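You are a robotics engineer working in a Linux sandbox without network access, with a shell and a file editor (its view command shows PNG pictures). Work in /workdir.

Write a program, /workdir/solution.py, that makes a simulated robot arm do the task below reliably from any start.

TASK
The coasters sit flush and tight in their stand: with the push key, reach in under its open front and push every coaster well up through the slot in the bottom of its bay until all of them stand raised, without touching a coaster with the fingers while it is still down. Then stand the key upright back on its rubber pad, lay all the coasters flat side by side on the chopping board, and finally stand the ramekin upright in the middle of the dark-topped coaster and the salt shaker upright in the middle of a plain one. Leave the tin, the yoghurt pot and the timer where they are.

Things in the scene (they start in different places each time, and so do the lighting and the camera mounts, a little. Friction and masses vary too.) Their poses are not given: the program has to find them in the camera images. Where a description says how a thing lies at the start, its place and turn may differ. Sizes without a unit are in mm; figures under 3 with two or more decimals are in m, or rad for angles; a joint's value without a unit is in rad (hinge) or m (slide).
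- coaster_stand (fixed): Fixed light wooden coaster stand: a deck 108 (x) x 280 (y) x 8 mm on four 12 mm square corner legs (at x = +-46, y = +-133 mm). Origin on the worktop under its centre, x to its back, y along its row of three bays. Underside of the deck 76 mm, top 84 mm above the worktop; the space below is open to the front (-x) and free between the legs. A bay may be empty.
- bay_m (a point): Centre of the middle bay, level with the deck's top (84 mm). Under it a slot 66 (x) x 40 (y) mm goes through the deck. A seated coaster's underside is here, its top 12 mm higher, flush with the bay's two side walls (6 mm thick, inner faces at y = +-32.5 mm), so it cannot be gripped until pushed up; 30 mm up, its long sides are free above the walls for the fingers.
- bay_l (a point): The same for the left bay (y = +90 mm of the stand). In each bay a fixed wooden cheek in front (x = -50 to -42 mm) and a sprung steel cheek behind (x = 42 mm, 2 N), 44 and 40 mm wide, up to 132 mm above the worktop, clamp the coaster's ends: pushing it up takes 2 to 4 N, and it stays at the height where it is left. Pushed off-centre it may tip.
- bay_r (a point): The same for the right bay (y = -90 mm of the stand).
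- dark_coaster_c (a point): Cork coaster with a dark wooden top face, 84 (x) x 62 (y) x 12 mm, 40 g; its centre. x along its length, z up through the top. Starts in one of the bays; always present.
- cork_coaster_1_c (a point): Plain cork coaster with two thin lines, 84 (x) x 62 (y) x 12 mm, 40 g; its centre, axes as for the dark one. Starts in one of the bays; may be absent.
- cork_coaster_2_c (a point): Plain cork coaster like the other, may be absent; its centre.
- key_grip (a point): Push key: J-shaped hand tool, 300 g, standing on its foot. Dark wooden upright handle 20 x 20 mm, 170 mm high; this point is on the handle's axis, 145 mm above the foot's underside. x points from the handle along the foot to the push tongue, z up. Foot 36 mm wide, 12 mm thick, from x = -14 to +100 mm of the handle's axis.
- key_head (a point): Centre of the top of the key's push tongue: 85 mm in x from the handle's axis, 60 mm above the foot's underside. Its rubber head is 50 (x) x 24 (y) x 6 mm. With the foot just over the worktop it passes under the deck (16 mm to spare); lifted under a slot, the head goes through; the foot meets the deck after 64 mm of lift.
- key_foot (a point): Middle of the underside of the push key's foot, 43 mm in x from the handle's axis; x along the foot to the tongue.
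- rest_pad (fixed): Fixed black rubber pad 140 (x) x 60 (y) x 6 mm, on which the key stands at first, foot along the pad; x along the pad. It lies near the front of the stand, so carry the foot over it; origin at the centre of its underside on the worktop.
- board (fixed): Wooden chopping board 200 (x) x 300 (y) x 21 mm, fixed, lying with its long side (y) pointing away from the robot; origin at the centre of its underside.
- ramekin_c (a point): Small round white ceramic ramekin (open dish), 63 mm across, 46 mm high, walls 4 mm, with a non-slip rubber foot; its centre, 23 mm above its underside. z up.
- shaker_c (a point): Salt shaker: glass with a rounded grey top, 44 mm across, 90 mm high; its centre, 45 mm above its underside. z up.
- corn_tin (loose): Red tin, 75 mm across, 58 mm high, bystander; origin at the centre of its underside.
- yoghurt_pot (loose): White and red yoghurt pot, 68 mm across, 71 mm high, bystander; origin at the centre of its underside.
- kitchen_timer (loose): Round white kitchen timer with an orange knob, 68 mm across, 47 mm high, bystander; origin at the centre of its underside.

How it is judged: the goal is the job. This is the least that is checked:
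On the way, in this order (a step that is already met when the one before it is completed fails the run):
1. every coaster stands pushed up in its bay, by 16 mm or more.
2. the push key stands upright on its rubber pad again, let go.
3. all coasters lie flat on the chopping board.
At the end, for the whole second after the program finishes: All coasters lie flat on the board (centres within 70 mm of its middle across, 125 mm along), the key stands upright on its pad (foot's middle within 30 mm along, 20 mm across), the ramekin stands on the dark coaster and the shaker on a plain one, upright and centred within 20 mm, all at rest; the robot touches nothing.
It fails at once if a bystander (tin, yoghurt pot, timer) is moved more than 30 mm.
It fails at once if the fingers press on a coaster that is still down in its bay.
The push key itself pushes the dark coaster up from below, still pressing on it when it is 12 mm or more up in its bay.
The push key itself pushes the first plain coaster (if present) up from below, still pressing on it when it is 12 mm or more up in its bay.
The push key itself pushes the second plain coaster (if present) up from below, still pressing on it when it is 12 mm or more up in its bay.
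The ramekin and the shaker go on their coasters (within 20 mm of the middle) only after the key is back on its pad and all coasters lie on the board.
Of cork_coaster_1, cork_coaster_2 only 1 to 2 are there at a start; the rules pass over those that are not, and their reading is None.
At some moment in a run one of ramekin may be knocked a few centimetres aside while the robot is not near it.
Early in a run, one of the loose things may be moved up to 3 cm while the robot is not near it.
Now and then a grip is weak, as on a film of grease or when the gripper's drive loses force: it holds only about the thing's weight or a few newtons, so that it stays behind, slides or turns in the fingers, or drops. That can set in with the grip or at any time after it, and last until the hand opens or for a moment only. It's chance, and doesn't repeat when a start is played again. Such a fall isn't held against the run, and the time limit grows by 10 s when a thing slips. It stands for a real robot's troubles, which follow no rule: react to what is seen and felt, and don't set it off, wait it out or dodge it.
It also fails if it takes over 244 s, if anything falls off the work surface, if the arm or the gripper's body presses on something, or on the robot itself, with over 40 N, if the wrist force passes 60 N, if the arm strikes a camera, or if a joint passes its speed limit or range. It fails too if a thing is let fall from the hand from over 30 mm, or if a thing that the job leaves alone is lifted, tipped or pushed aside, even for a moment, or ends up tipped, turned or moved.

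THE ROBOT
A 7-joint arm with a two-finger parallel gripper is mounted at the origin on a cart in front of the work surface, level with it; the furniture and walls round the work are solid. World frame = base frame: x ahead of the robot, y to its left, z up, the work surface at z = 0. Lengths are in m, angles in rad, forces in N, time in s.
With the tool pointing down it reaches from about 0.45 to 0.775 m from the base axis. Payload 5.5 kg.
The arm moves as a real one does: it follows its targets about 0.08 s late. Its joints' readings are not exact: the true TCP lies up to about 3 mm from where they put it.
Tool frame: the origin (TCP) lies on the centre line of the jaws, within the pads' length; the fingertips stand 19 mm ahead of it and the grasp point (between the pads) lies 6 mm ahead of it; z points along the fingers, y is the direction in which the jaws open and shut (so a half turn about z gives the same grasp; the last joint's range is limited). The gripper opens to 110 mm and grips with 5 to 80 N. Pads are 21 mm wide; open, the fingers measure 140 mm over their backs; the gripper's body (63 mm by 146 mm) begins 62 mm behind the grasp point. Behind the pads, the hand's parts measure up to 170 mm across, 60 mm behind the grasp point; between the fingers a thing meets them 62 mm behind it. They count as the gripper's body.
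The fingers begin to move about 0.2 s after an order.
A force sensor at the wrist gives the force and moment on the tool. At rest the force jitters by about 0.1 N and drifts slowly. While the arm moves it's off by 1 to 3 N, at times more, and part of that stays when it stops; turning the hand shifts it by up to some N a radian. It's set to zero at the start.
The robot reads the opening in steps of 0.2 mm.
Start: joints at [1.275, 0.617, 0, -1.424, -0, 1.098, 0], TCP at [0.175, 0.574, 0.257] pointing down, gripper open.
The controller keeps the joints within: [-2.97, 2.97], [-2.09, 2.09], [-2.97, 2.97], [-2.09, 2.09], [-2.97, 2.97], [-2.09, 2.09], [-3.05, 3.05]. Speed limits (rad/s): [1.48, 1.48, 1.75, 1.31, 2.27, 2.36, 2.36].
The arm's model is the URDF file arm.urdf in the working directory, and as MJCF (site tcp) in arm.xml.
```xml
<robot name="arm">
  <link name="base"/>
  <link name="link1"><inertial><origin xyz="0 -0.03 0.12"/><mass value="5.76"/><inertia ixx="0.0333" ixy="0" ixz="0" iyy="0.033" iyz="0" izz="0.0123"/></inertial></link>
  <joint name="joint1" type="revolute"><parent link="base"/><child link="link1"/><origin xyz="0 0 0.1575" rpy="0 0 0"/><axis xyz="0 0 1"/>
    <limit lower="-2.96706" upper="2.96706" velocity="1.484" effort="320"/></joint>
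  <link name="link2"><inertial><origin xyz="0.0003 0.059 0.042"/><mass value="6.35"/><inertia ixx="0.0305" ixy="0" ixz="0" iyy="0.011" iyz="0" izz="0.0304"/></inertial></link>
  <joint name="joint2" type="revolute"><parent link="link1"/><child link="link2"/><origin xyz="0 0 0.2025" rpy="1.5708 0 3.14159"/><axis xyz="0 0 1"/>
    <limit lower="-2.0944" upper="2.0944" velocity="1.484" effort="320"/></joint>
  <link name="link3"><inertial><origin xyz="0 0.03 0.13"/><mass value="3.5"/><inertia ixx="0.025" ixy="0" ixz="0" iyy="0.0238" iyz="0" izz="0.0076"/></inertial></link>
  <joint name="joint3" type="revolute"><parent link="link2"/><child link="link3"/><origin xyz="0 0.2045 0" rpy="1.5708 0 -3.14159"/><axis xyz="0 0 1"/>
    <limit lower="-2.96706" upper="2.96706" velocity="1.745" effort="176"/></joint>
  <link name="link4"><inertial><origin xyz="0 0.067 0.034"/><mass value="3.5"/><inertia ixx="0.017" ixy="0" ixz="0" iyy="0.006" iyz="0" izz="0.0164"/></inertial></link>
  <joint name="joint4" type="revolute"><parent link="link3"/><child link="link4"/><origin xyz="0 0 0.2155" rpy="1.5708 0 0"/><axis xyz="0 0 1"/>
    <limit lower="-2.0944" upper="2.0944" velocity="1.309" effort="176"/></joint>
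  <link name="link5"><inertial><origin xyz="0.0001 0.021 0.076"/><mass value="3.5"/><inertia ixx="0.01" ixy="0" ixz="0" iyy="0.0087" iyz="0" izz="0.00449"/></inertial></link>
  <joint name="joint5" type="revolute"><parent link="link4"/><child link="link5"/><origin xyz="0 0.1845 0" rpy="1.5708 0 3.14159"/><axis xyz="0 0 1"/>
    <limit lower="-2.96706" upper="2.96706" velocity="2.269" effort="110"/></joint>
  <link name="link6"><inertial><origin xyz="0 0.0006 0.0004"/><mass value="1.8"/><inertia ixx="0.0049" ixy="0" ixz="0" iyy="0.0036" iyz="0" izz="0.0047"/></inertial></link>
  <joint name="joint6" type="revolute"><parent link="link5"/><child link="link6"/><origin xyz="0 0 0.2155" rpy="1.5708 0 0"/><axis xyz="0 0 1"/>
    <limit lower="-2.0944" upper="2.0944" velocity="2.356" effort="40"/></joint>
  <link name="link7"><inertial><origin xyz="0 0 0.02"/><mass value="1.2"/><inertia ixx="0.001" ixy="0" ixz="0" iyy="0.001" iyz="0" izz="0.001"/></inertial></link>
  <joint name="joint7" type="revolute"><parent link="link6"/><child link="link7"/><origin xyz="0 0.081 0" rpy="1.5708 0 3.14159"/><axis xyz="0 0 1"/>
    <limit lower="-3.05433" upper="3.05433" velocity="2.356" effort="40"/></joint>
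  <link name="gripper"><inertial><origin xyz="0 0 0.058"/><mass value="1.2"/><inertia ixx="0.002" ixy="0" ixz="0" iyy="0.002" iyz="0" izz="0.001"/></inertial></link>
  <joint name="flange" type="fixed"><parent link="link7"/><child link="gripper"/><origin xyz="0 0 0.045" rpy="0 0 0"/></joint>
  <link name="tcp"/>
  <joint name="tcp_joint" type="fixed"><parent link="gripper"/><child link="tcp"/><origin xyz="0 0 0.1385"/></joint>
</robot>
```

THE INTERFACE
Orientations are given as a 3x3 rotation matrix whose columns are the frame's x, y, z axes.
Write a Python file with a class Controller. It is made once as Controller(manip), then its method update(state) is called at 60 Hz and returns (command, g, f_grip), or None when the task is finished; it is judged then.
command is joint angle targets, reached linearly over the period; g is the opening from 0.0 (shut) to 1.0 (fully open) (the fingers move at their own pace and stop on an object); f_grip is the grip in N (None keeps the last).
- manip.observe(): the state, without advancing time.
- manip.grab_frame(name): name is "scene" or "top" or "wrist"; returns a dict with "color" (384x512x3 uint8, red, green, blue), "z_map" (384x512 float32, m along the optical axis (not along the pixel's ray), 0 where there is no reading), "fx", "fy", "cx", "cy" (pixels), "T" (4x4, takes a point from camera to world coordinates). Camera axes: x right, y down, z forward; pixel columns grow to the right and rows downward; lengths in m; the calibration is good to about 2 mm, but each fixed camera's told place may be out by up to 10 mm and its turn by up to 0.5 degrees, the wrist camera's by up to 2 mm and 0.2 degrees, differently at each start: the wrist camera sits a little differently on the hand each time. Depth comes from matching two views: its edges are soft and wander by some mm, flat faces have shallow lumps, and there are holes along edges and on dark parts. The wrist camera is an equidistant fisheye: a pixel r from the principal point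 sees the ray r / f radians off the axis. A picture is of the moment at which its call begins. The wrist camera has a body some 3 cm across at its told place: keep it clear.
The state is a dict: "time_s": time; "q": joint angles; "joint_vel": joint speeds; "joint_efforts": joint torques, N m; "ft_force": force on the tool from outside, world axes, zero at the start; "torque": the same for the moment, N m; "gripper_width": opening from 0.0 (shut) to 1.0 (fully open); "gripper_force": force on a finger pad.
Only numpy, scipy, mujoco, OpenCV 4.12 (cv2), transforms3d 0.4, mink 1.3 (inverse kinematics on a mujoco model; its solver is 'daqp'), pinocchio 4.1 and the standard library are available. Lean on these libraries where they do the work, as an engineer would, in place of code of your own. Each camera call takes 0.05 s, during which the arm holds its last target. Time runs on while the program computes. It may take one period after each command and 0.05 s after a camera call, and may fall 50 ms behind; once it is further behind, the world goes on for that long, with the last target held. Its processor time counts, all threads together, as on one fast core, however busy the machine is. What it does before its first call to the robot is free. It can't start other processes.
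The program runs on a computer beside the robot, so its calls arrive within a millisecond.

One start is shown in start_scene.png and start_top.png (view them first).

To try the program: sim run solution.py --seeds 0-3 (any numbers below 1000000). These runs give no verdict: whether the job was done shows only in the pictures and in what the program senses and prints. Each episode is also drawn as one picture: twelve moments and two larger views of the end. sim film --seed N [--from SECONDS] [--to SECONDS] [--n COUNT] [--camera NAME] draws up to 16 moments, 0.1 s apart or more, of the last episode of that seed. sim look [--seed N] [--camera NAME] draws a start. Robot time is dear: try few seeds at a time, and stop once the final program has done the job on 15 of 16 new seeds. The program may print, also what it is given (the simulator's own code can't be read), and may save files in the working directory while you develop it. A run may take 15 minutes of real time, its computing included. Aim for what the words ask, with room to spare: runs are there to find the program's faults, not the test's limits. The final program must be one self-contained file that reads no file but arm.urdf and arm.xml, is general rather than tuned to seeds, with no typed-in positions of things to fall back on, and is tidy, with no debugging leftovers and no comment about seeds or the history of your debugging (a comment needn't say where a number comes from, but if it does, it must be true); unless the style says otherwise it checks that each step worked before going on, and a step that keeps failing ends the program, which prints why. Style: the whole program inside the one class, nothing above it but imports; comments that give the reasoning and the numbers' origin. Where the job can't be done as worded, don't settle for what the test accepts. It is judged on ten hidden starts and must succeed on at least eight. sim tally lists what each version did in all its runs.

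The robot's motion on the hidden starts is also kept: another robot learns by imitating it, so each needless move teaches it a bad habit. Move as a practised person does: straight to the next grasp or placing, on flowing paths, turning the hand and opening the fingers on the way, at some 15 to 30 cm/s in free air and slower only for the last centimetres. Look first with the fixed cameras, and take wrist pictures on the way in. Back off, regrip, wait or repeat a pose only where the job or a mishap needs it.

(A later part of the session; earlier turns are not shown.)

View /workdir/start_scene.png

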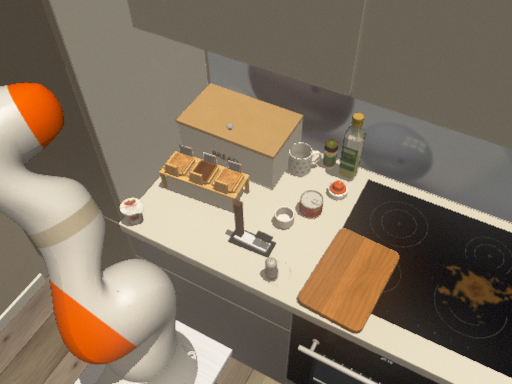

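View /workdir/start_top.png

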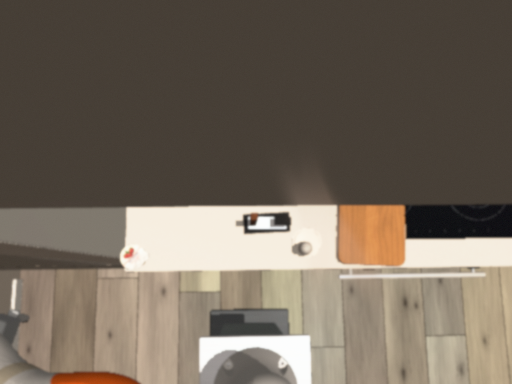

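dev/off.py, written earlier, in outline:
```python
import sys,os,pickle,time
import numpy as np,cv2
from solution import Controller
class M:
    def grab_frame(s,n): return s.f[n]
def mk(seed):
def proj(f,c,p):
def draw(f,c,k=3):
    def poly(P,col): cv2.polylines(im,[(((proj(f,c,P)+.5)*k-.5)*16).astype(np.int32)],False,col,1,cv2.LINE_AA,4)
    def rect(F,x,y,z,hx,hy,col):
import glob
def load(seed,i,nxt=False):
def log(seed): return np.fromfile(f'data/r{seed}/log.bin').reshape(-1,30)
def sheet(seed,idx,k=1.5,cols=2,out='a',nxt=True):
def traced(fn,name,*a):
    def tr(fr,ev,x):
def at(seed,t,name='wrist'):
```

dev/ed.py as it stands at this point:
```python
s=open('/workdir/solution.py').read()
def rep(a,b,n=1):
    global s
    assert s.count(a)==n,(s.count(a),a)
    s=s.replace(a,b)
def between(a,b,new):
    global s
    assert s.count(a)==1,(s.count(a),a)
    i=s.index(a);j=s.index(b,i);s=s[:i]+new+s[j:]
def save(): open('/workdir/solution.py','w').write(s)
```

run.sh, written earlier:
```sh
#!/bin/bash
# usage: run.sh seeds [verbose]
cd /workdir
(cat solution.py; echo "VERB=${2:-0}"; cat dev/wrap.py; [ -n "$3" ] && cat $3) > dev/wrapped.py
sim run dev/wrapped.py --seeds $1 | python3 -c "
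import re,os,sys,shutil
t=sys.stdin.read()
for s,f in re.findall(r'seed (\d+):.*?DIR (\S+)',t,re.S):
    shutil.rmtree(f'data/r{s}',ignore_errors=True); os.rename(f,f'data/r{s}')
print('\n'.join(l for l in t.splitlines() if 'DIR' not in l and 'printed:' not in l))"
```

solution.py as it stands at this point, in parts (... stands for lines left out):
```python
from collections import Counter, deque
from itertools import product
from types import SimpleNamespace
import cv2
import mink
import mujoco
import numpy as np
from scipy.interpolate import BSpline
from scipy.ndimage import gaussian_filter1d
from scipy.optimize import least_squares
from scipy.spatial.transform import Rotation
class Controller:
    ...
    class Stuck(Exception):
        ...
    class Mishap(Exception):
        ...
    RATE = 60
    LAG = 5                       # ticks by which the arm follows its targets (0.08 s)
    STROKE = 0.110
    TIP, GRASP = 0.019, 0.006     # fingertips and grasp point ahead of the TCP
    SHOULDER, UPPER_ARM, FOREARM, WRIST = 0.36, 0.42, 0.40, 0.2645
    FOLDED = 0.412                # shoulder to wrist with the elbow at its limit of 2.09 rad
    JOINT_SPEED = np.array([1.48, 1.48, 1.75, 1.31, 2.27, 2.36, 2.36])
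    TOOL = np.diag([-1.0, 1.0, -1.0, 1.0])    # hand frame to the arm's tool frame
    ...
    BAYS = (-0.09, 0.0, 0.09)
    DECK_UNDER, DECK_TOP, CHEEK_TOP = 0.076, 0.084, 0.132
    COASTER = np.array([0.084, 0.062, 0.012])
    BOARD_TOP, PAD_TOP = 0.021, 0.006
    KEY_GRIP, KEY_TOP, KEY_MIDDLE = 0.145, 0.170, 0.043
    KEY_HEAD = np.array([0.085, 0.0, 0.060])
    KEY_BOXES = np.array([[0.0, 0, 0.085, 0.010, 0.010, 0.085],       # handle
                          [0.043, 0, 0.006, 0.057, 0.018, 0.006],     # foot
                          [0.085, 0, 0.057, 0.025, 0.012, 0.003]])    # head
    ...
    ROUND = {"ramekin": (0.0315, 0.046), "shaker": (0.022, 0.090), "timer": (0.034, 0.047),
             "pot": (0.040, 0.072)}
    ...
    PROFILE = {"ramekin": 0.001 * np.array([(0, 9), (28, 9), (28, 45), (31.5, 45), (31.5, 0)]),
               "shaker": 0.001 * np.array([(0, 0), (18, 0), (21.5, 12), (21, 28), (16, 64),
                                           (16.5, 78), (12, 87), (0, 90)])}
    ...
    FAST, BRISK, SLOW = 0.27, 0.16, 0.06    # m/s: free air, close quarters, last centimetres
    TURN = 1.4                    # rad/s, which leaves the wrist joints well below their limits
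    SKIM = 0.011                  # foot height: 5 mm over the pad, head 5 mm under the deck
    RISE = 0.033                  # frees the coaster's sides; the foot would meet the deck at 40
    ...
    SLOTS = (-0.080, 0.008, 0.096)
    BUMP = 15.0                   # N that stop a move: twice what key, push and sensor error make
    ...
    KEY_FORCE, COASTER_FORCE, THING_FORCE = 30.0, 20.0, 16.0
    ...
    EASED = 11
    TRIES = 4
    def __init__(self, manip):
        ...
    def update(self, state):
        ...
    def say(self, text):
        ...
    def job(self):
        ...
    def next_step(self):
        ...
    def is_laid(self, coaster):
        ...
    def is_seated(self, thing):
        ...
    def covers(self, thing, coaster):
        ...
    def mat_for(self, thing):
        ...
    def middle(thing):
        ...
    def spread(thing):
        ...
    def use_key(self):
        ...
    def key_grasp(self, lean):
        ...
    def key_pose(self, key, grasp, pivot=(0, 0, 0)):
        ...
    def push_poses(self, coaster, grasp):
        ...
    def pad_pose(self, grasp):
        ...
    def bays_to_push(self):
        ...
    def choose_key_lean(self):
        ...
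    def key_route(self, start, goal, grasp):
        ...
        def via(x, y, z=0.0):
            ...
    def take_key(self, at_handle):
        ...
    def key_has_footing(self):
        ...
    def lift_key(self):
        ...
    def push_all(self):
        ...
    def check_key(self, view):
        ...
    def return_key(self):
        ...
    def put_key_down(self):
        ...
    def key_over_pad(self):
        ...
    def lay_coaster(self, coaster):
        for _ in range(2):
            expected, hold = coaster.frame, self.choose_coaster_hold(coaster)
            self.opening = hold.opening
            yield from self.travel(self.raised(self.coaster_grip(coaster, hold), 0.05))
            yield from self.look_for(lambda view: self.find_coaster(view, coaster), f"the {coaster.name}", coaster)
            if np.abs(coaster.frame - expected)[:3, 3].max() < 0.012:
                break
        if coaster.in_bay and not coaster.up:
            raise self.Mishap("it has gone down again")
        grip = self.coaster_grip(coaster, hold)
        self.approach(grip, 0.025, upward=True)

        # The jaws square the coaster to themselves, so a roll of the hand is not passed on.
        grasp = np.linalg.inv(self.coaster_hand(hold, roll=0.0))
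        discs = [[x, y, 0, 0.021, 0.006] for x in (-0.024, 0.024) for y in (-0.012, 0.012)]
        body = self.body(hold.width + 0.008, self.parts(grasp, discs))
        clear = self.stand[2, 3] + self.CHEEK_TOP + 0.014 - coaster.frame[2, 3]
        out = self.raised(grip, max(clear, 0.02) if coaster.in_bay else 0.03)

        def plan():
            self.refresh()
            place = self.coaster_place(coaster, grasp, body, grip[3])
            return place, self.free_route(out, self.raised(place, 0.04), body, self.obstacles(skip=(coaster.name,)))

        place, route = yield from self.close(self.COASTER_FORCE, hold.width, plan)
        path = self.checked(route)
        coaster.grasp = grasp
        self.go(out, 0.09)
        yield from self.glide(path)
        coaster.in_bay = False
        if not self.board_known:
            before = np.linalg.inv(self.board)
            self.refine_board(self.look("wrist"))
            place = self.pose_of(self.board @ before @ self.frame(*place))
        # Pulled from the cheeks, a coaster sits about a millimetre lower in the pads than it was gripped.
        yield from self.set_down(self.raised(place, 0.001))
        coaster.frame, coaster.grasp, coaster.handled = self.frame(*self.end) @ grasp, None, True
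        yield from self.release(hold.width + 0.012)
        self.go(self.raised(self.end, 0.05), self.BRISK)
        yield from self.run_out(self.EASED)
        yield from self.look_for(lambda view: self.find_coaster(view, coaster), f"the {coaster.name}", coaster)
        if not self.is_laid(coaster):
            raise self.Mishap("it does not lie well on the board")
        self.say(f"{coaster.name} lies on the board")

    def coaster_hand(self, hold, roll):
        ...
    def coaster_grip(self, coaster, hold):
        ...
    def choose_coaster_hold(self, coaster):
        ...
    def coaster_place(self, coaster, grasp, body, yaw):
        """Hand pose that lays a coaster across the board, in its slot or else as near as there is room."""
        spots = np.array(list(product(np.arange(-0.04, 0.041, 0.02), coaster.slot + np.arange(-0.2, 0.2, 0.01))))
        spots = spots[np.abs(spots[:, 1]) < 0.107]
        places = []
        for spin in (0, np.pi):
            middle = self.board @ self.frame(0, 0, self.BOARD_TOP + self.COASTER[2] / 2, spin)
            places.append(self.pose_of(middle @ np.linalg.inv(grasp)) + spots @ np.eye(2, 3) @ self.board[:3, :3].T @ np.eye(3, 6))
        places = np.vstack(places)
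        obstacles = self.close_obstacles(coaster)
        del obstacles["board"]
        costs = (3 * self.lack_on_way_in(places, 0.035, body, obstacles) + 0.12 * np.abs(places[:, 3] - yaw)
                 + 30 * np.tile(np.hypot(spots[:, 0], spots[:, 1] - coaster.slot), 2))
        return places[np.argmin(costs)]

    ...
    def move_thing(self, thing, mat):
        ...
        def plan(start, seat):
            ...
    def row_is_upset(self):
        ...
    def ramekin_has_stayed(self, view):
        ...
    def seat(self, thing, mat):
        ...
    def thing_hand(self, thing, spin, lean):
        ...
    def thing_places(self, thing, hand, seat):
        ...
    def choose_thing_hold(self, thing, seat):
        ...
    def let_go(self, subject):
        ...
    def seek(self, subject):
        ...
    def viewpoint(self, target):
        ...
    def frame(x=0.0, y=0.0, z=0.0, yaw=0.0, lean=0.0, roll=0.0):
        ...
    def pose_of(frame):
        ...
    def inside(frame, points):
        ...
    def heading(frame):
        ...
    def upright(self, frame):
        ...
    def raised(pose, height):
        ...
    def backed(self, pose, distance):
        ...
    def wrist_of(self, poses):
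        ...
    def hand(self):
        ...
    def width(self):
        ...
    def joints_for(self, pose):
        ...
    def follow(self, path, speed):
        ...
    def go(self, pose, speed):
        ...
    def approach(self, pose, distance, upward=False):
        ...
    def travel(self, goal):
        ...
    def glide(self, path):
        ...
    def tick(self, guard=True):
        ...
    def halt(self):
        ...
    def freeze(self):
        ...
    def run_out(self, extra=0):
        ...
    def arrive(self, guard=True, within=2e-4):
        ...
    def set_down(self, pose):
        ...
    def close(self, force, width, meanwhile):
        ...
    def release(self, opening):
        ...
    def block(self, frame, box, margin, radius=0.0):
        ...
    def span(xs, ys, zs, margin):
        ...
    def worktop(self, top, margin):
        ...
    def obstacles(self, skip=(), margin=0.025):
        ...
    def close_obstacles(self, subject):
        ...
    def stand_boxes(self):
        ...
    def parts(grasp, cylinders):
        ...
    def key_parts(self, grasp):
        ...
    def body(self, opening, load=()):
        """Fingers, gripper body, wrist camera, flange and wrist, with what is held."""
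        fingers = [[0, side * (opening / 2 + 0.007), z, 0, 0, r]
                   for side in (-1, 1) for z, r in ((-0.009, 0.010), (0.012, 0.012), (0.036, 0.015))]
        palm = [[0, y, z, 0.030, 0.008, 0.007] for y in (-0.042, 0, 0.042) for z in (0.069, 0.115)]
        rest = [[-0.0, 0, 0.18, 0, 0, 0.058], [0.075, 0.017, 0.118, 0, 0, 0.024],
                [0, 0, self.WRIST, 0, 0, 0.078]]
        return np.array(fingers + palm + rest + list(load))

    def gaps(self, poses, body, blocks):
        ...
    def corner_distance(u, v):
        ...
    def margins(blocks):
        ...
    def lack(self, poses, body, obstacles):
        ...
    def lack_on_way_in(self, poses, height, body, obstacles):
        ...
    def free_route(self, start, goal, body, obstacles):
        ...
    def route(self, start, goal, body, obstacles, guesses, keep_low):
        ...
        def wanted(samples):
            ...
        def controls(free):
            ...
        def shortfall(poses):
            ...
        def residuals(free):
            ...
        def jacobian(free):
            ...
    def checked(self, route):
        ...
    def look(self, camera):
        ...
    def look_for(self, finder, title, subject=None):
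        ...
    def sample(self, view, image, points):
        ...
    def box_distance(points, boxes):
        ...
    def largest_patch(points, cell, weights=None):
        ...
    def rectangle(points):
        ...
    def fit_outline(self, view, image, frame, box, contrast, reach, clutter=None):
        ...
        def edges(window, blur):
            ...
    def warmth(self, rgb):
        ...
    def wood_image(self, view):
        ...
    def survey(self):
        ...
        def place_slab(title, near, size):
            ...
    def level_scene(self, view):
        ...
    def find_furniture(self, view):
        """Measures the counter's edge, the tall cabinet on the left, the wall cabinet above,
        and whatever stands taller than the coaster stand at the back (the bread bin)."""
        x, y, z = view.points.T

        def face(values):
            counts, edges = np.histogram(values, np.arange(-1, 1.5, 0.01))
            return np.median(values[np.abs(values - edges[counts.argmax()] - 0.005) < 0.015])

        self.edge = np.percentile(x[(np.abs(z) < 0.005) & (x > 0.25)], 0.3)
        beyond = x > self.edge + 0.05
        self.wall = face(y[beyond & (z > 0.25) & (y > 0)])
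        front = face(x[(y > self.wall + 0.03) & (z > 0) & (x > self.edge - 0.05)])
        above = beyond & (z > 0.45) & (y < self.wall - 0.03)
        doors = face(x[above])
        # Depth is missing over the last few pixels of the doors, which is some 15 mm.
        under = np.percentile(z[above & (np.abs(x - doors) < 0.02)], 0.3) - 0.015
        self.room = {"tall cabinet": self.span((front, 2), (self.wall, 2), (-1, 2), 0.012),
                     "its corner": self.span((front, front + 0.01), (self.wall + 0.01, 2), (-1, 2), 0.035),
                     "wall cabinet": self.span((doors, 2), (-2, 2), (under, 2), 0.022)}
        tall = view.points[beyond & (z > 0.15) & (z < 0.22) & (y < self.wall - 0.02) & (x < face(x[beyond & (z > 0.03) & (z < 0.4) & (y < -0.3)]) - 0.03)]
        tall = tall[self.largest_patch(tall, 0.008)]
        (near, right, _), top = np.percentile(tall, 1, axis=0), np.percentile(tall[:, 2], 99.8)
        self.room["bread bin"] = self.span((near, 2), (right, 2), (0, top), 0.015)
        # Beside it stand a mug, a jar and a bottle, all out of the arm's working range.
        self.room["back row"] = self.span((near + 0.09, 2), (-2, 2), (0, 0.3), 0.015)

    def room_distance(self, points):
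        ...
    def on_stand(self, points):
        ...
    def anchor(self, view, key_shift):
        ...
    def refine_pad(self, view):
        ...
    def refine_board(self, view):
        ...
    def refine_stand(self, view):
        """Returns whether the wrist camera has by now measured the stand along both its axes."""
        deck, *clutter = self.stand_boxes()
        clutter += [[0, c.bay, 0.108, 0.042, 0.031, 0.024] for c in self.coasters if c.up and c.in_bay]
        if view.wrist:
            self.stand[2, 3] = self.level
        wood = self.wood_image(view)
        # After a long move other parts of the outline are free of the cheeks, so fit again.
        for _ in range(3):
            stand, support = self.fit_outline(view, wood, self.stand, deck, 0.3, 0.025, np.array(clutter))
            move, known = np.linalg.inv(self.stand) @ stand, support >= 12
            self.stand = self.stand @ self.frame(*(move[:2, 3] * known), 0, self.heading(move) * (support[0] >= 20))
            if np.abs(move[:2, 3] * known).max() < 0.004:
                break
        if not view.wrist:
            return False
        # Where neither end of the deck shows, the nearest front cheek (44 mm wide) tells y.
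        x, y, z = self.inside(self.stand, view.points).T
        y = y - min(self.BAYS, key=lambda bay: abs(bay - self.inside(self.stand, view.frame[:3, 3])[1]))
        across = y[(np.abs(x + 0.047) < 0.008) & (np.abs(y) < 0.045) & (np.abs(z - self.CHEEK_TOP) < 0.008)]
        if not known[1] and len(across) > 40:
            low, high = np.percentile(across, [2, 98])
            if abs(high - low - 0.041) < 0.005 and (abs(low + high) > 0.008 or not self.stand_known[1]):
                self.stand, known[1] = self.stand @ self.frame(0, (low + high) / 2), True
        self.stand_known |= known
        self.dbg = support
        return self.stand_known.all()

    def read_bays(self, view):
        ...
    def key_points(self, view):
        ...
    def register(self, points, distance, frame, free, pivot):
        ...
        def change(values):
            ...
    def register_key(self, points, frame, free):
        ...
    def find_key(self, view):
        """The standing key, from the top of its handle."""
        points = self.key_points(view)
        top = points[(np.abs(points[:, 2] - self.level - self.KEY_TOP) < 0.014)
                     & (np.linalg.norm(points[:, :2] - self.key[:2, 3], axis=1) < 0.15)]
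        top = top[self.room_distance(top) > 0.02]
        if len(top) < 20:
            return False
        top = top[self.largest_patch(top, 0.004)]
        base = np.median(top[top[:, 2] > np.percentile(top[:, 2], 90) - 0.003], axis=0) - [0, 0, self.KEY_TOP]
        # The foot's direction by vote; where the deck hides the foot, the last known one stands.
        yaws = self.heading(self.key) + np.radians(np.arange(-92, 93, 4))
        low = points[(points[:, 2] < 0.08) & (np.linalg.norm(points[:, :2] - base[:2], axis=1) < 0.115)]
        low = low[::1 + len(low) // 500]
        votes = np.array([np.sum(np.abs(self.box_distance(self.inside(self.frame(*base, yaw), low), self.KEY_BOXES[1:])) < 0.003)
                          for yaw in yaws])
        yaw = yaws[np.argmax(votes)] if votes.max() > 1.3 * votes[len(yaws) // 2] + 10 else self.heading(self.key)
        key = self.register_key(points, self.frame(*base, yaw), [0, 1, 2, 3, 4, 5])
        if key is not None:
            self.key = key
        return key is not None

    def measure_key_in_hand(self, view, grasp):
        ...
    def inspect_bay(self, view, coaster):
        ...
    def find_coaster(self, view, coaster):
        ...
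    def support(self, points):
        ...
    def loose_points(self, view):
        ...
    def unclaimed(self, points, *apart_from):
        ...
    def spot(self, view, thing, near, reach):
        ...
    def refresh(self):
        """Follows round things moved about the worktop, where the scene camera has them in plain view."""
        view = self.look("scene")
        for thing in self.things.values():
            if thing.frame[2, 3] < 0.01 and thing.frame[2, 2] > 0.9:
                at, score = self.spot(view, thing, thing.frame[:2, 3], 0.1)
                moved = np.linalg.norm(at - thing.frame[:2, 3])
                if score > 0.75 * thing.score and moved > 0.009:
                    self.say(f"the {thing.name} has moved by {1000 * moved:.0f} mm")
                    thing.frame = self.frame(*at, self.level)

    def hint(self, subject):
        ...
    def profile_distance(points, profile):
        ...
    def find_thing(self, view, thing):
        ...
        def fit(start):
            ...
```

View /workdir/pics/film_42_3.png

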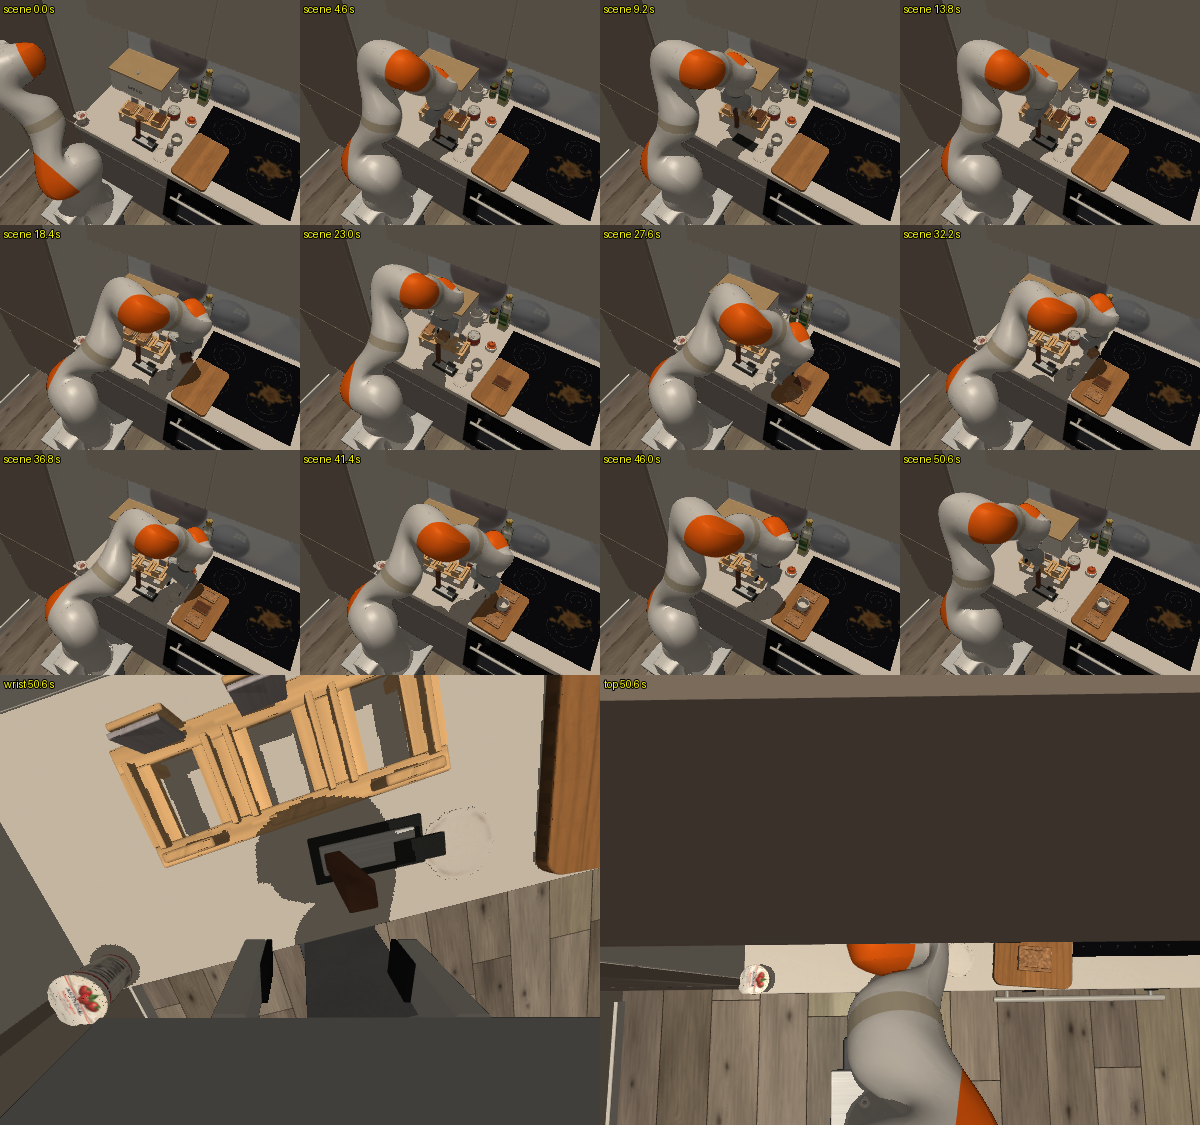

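```bash
cd /workdir && cat > dev/t4.py <<'E'
from off import *
for i in range(20,37):
    f=pickle.load(open(f'data/r3/f{i:03d}.pkl','rb'));print(i,f['name'],round(f['st']['time_s'],2),round(f['st']['gripper_width']*110,1),f['st']['gripper_force'])
i=at(3,41.9)
sheet(3,[i-3,i-2,i-1,i,i+1,i+2],1.4,2,nxt=False)
E
cd dev && python3 t4.py
```

View /workdir/pics/a.png

```text
20 wrist 29.26 73.9 0.0
21 scene 30.04 73.9 0.0
22 wrist 34.23 73.9 0.0
23 wrist 35.27 84.9 0.0
24 wrist 36.49 84.9 0.0
25 wrist 40.42 79.4 0.0
26 wrist 41.66 66.1 0.0
27 wrist 41.94 66.1 0.0
28 wrist 41.94 66.1 0.0
29 scene 41.94 66.1 0.0
30 wrist 42.74 66.1 0.0
31 wrist 43.48 66.1 0.0
32 wrist 44.39 66.1 0.0
33 wrist 45.34 66.1 0.0
34 wrist 46.19 66.1 0.0
35 wrist 47.27 66.1 0.0
36 wrist 49.21 66.1 0.0
```

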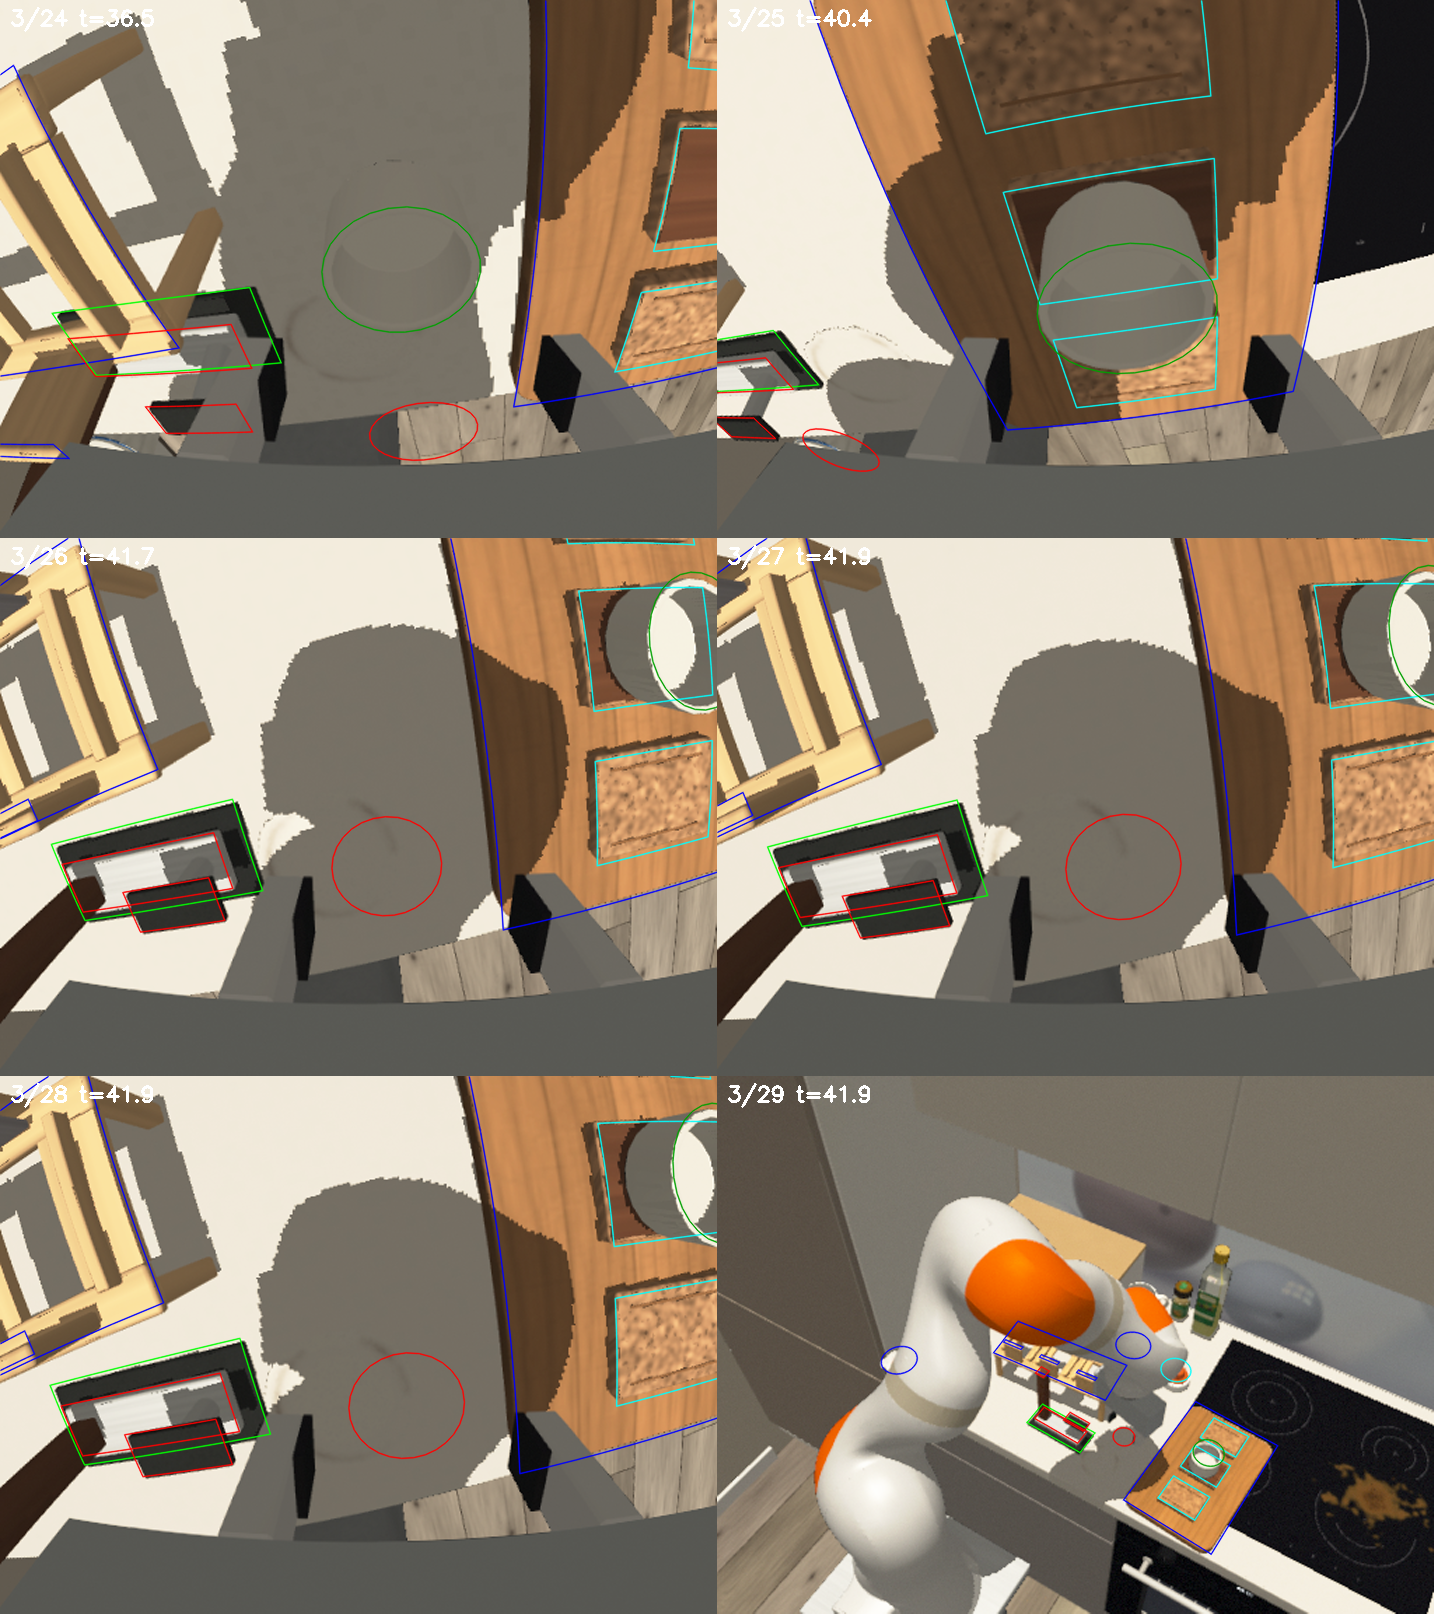

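```bash
cd /workdir && sim film --seed 3 --from 33.5 --to 37 --n 16; cat > dev/t4.py <<'E'
from off import *
sheet(3,[20,21,22,23],1.4,2,nxt=False)
L=log(3)
for r in L[(L[:,0]>33.5)&(L[:,0]<37.2)][::6]: print(np.round(np.r_[r[0],r[1:4]*1000,r[4:7]*57.3,r[21:24],r[27:30]],1))
E
cd dev && python3 t4.py
```

View /workdir/pics/a.png

```text
picture: /workdir/pics/part_3_3.png
[  33.5  592.9 -368.7   45.2   86.     0.     0.    -0.6   -0.1   -0.3   61.2   20.    74. ]
[  33.6  592.9 -368.7   45.2   86.     0.     0.     0.     0.    -0.6   61.2   20.    74. ]
[  33.7  592.9 -368.7   45.2   86.     0.     0.    -0.     0.4   -0.1   65.7    0.    74. ]
[  33.8  592.9 -368.7   46.3   86.     0.     0.     0.1    0.1   -0.4   73.     0.    74. ]
[  33.9  592.9 -368.7   52.1   86.     0.     0.    -0.     0.3   -2.    73.9    0.    74. ]
[  34.   592.9 -368.7   64.    86.     0.     0.     0.5   -0.4   -1.4   73.9    0.    74. ]
[  34.1  592.9 -368.7   78.7   86.     0.     0.     0.8   -0.2   -0.6   73.9    0.    74. ]
[  34.2  592.9 -368.7   89.7   86.     0.     0.     1.1    0.     1.3   73.9    0.    74. ]
[  34.4  592.5 -367.2   95.4   85.7    0.     0.     0.3   -0.6   -0.8   73.9    0.    85. ]
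[  34.5  590.  -358.6  100.3   83.7    0.     0.     0.4   -1.9    0.1   73.9    0.    85. ]
[  34.6  584.7 -340.5  107.8   79.5    0.     0.     1.2   -2.2   -1.4   82.8    0.    85. ]
[  34.7  577.7 -316.5  115.2   74.     0.     0.     1.3   -1.9   -0.1   84.7    0.    85. ]
[  34.8  570.3 -291.1  119.6   68.1    0.     0.    -0.7   -0.7   -0.5   84.9    0.    85. ]
[  34.9  562.8 -265.5  121.4   62.2    0.     0.     0.7    0.7    1.    84.9    0.    85. ]
[  35.   555.5 -240.5  120.4   56.4    0.     0.     0.4    1.     1.8   84.9    0.    85. ]
[  35.1  549.1 -218.3  116.8   51.3    0.     0.    -1.2    1.8    0.4   84.9    0.    85. ]
[  35.2  544.3 -201.9  111.6   47.5    0.     0.    -1.3    0.5    0.7   84.9    0.    85. ]
[  35.3  541.8 -193.6  106.    45.5    0.     0.    -0.4    2.3   -0.6   84.9    0.    85. ]
[  35.4  540.9 -191.7  102.3   44.6    0.2    0.     0.3    0.5    0.7   84.9    0.    85. ]
[  35.5  539.  -193.4  102.6   42.3    1.1    0.    -0.6    0.4   -0.8   84.9    0.    85. ]
[  35.6  535.3 -196.6  106.2   37.5    2.9    0.    -1.    -0.2   -0.9   84.9    0.    85. ]
[  35.7  530.7 -199.9  110.3   31.3    5.3    0.     0.9   -0.5    0.2   84.9    0.    85. ]
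[  35.8  526.2 -202.2  113.1   24.9    7.6    0.     0.5   -0.5    0.8   84.9    0.    85. ]
[  35.9  521.8 -203.7  114.8   18.4    9.9    0.     0.1    1.2    0.5   84.9    0.    85. ]
[  36.   517.5 -204.6  115.8   11.9   12.2    0.     0.9    0.9    0.8   84.9    0.    85. ]
[  36.1  513.2 -204.9  116.1    5.4   14.6    0.     0.3    0.9    0.1   84.9    0.    85. ]
[  36.2  508.7 -204.   115.6   -1.1   16.9    0.     0.7    0.1    1.    84.9    0.    85. ]
[  36.3  504.2 -202.1  113.8   -7.4   19.2    0.     1.     0.8    0.5   84.9    0.    85. ]
[  36.4  500.7 -200.   110.5  -12.2   21.     0.     0.2   -0.9   -0.6   84.9    0.    85. ]
[  36.6  499.  -198.7  106.3  -14.6   21.8    0.    -0.1   -0.2   -1.5   84.9    0.    85. ]
[  36.7  498.8 -198.5  100.8  -15.    22.     0.    -0.7    0.3    0.9   84.9    0.    85. ]
[  36.8  499.1 -198.5   92.1  -15.    22.     0.    -0.4   -0.3    0.8   84.9    0.    85. ]
[  36.9  499.4 -198.5   80.3  -15.    22.     0.    -0.7    0.3    0.9   84.9    0.    85. ]
[  37.   499.5 -198.5   67.9  -15.    22.     0.     0.5   -0.4    0.4   84.9    0.    85. ]
[  37.1  499.6 -198.5   57.5  -15.    22.     0.     0.7   -0.9   -0.7   84.9    0.    85. ]
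[  37.2  499.6 -198.5   49.6  -15.    22.     0.     0.4   -0.1   -1.    84.9    0.    85. ]
```

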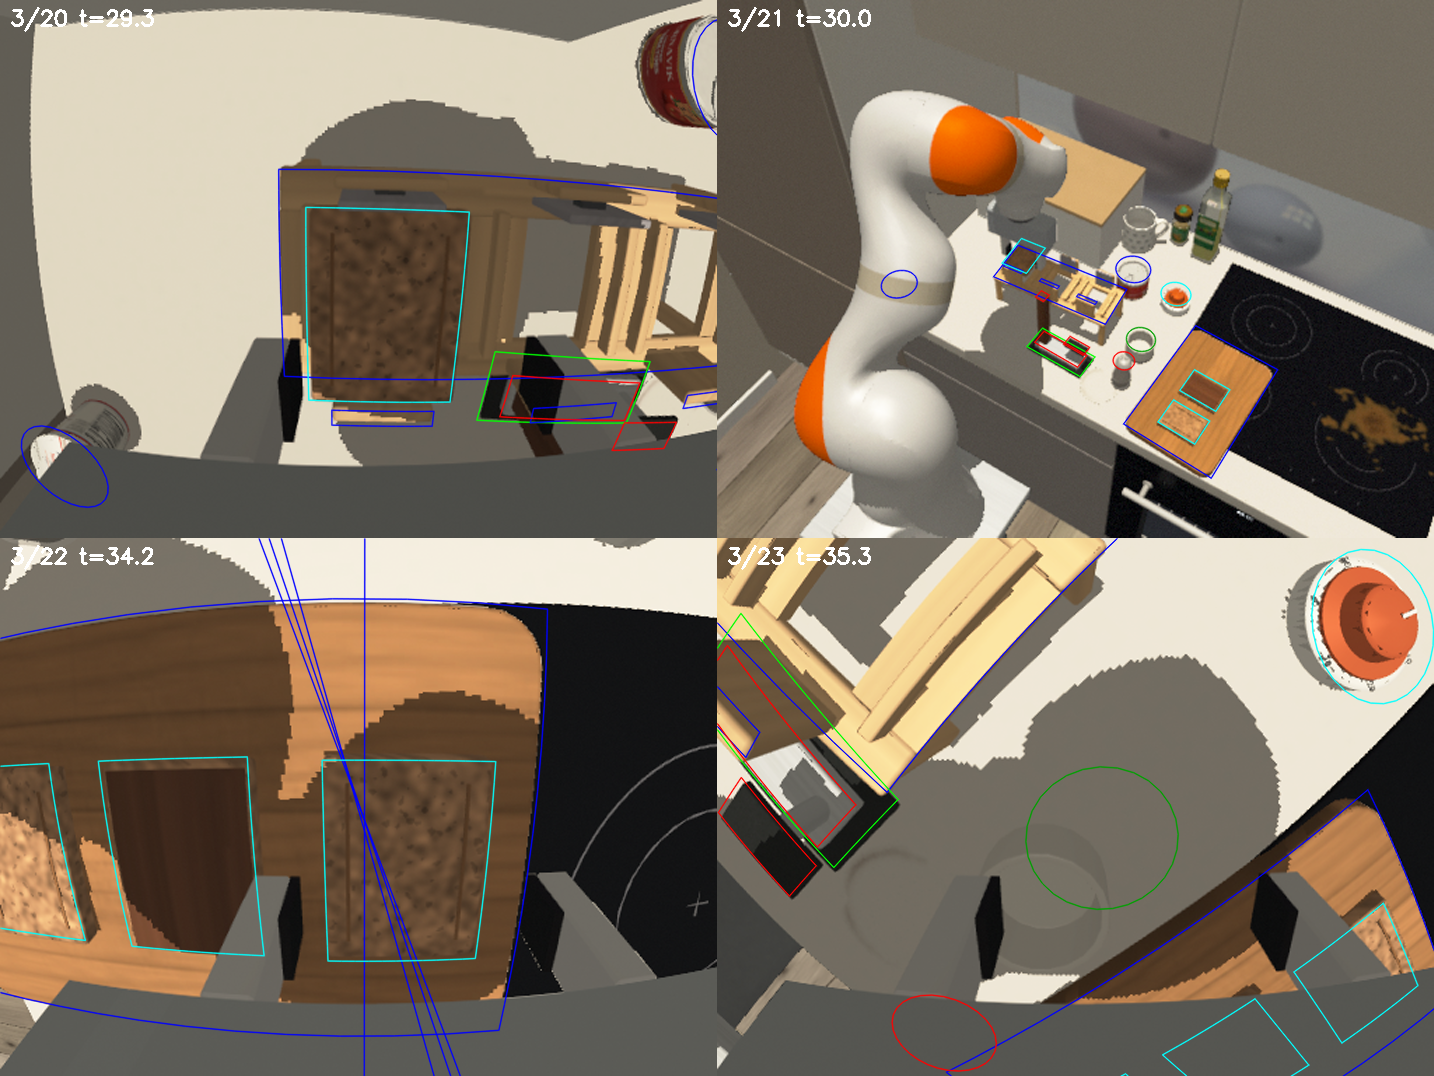

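View /workdir/pics/part_3_3.png

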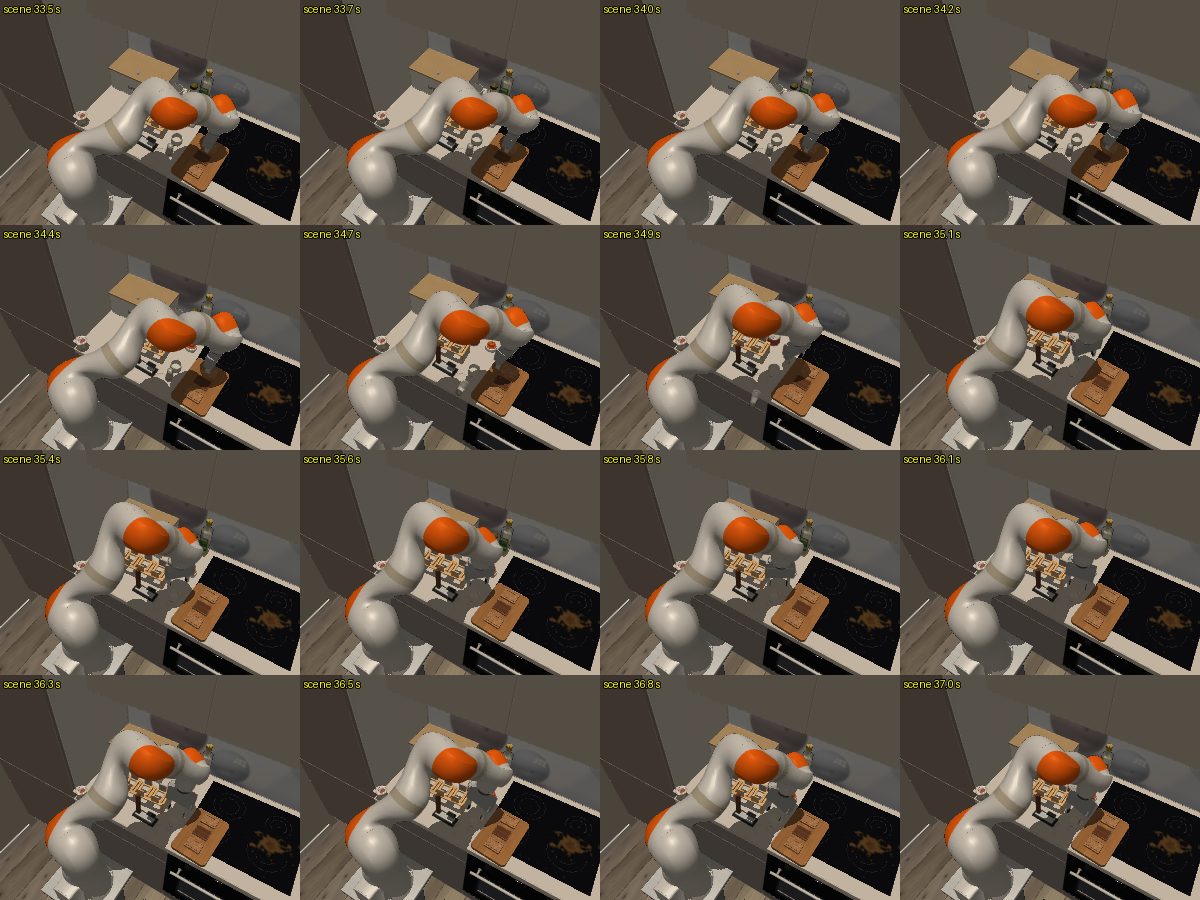

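```bash
cd /workdir && cat > dev/ends.py <<'E'
import sys,cv2,numpy as np,glob,os
ims=[]
for s in sys.argv[1:]:
    f=max(glob.glob(f'/workdir/pics/film_*_{s}.png'),key=os.path.getmtime);im=cv2.imread(f)
    a=np.hstack([cv2.resize(im[450:675,900:1200],(600,450),interpolation=cv2.INTER_CUBIC),im[675:1125,:600]]);cv2.putText(a,os.path.basename(f),(10,440),0,.7,(0,255,255),2);ims.append(a)
cv2.imwrite('/workdir/pics/e.png',np.vstack(ims))
E
python3 dev/ends.py 2 4 5
```

View /workdir/pics/e.png

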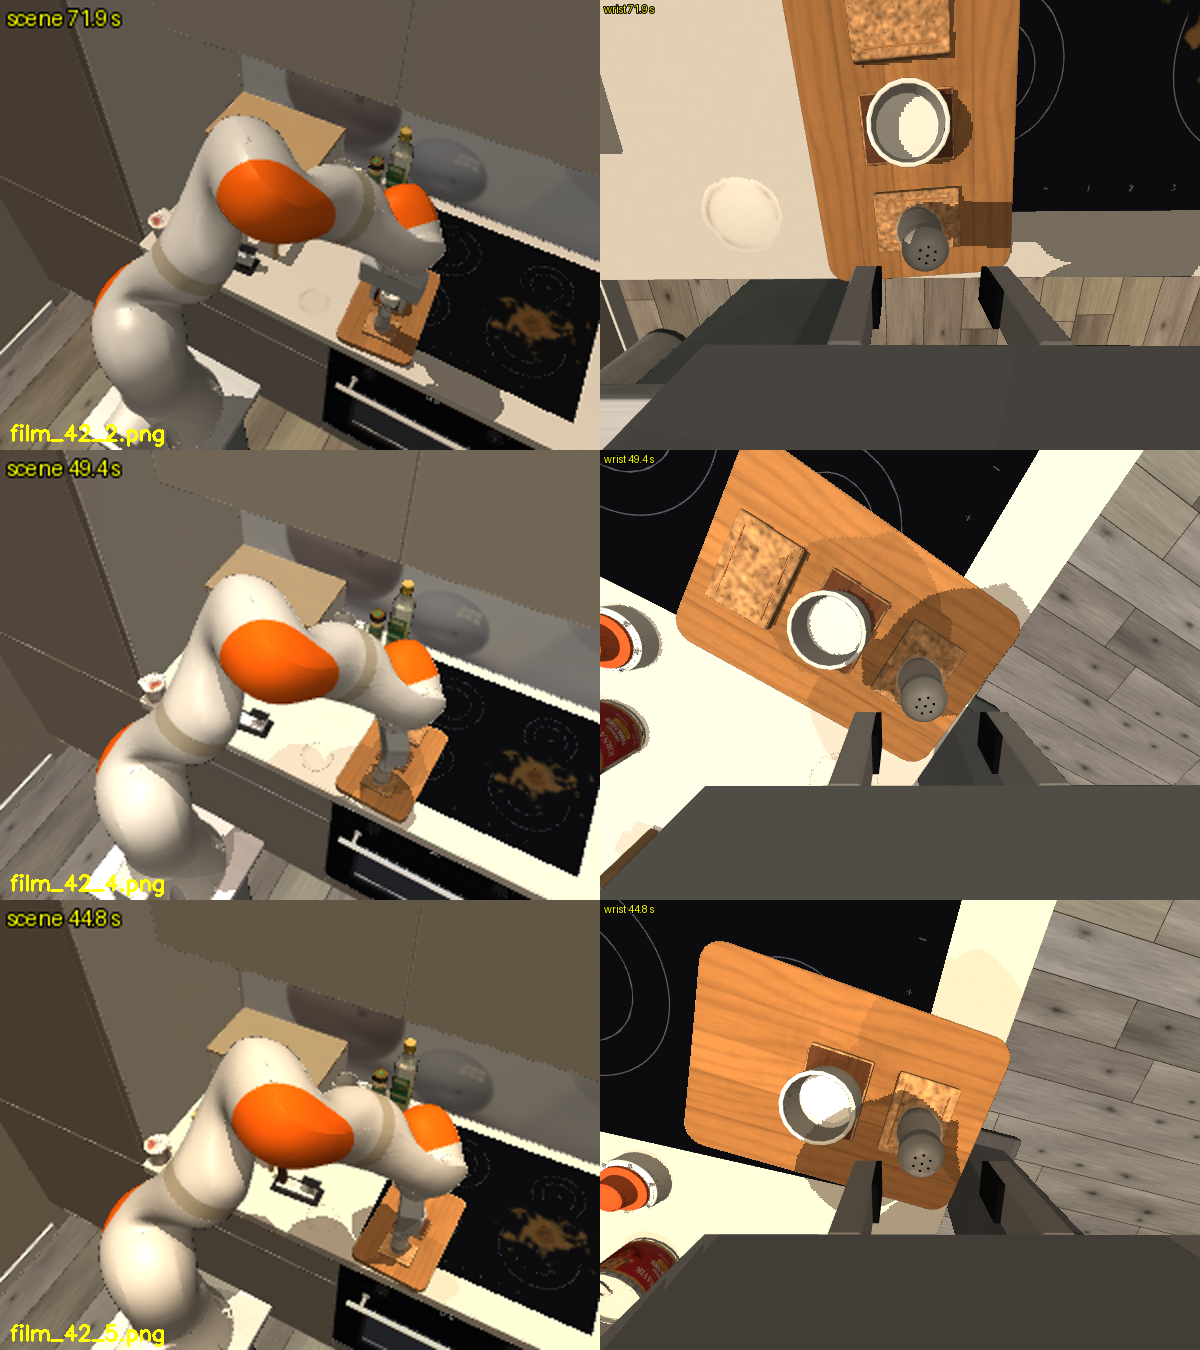

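```bash
cd /workdir && cat > dev/e1.py <<'E'
from ed import *
rep("        self.dbg = support\n","")
rep("# Pulled from the cheeks, a coaster sits about a millimetre lower in the pads than it was gripped.",
    "# A coaster meets the board about a millimetre earlier than its grasp says, as the wrist force showed.")
rep("rest = [[-0.0, 0,","rest = [[0, 0,")
rep("""            places.append(self.pose_of(middle @ np.linalg.inv(grasp)) + spots @ np.eye(2, 3) @ self.board[:3, :3].T @ np.eye(3, 6))
""","""            places.append(self.pose_of(middle @ np.linalg.inv(grasp)) + shifts)
""")
rep("""        places = []
        for spin in (0, np.pi):""","""        shifts, places = np.pad(spots @ self.board[:2, :2].T, ((0, 0), (0, 4))), []
        for spin in (0, np.pi):""")
rep("""        tall = view.points[beyond & (z > 0.15) & (z < 0.22) & (y < self.wall - 0.02) & (x < face(x[beyond & (z > 0.03) & (z < 0.4) & (y < -0.3)]) - 0.03)]
""","""        back_wall = face(x[beyond & (z > 0.03) & (z < 0.4) & (y < -0.3)])
        tall = view.points[beyond & (z > 0.15) & (z < 0.22) & (y < self.wall - 0.02) & (x < back_wall - 0.03)]
""")
rep("""        votes = np.array([np.sum(np.abs(self.box_distance(self.inside(self.frame(*base, yaw), low), self.KEY_BOXES[1:])) < 0.003)
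                          for yaw in yaws])
""","""        gaps = [self.box_distance(self.inside(self.frame(*base, yaw), low), self.KEY_BOXES[1:]) for yaw in yaws]
        votes = np.sum(np.abs(gaps) < 0.003, axis=1)
""")
rep("""                if score > 0.75 * thing.score and moved > 0.009:""","""                if score > 0.75 * thing.score and moved > 0.012:    # less can be the filter's own scatter""")
save()
E
cd dev && python3 e1.py && cd .. && awk 'length>118{print FILENAME":"FNR": "length}' solution.py; dev/run.sh 6-9 0
```

```text
solution.py:641: 123
solution.py:646: 119
solution.py:721: 124
solution.py:1394: 123
solution.py:1470: 121
solution.py:1530: 119
solution.py:1587: 122
solution.py:1622: 123
solution.py:1695: 126
solution.py:1716: 128
seed 6: ran (38.57 s, 0.25 s of it while the program computed)
  peaks (forces smoothed over 0.04 s; joint_speed as a share of its limit): {'wrist_N': 4.81, 'joint_speed': 0.66}
       6.6 s  plain coaster of the left bay is up by 31 mm
       8.9 s  dark coaster of the middle bay is up by 32 mm
      12.0 s  key is back on its pad
      14.2 s  the ramekin has moved by 52 mm
      18.2 s  dark coaster of the middle bay lies on the board
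      25.7 s  plain coaster of the left bay lies on the board
      31.3 s  ramekin stands on the dark coaster of the middle bay
      37.1 s  shaker stands on the plain coaster of the left bay
      37.3 s  done
seed 7: ran (50.38 s, 0.35 s of it while the program computed)
  peaks (forces smoothed over 0.04 s; joint_speed as a share of its limit): {'wrist_N': 19.01, 'joint_speed': 0.62}
       6.8 s  plain coaster of the right bay is up by 31 mm
       9.2 s  plain coaster of the middle bay is up by 31 mm
      11.4 s  dark coaster of the left bay is up by 32 mm
      14.6 s  key is back on its pad
      16.7 s  the ramekin has moved by 65 mm
      20.9 s  plain coaster of the right bay lies on the board
      28.7 s  plain coaster of the middle bay lies on the board
      37.1 s  dark coaster of the left bay lies on the board
      42.4 s  ramekin stands on the dark coaster of the left bay
      48.9 s  shaker stands on the plain coaster of the right bay
      49.1 s  done
seed 8: ran (52.68 s, 0.72 s of it while the program computed)
  peaks (forces smoothed over 0.04 s; joint_speed as a share of its limit): {'wrist_N': 4.81, 'joint_speed': 0.76}
       8.4 s  dark coaster of the right bay is up by 32 mm
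      10.8 s  plain coaster of the middle bay is up by 31 mm
      13.1 s  plain coaster of the left bay is up by 31 mm
      17.4 s  key is back on its pad
      24.0 s  dark coaster of the right bay lies on the board
      27.0 s  the ramekin has moved by 48 mm
      31.4 s  plain coaster of the middle bay lies on the board
      39.3 s  plain coaster of the left bay lies on the board
      45.4 s  ramekin stands on the dark coaster of the right bay
      51.2 s  shaker stands on the plain coaster of the left bay
      51.4 s  done
seed 9: ran (86.35 s, 0.27 s of it while the program computed)
  peaks (forces smoothed over 0.04 s; joint_speed as a share of its limit): {'wrist_N': 5.39, 'joint_speed': 0.71}
       6.8 s  plain coaster of the left bay is up by 31 mm
       9.1 s  plain coaster of the middle bay is up by 31 mm
      11.4 s  dark coaster of the right bay is up by 32 mm
      14.6 s  key is back on its pad
      20.6 s  dark coaster of the right bay lies on the board
      27.6 s  plain coaster of the middle bay lies on the board
      35.3 s  plain coaster of the left bay lies on the board
      40.4 s  ramekin stands on the dark coaster of the right bay
      42.7 s  the ramekin has been knocked 99 mm aside
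      49.8 s  ramekin stands aside
      54.8 s  dark coaster of the right bay lies on the board
      59.3 s  plain coaster of the middle bay lies on the board
      64.5 s  ramekin stands on the dark coaster of the right bay
      68.8 s  ramekin stands aside
      73.2 s  dark coaster of the right bay lies on the board
      78.3 s  ramekin stands on the dark coaster of the right bay
      84.9 s  shaker stands on the plain coaster of the middle bay
      85.0 s  done
seed 6 drawn, picture: /workdir/pics/film_46_6.png
seed 7 drawn, picture: /workdir/pics/film_46_7.png
seed 8 drawn, picture: /workdir/pics/film_46_8.png
seed 9 drawn, picture: /workdir/pics/film_46_9.png
4 run
```

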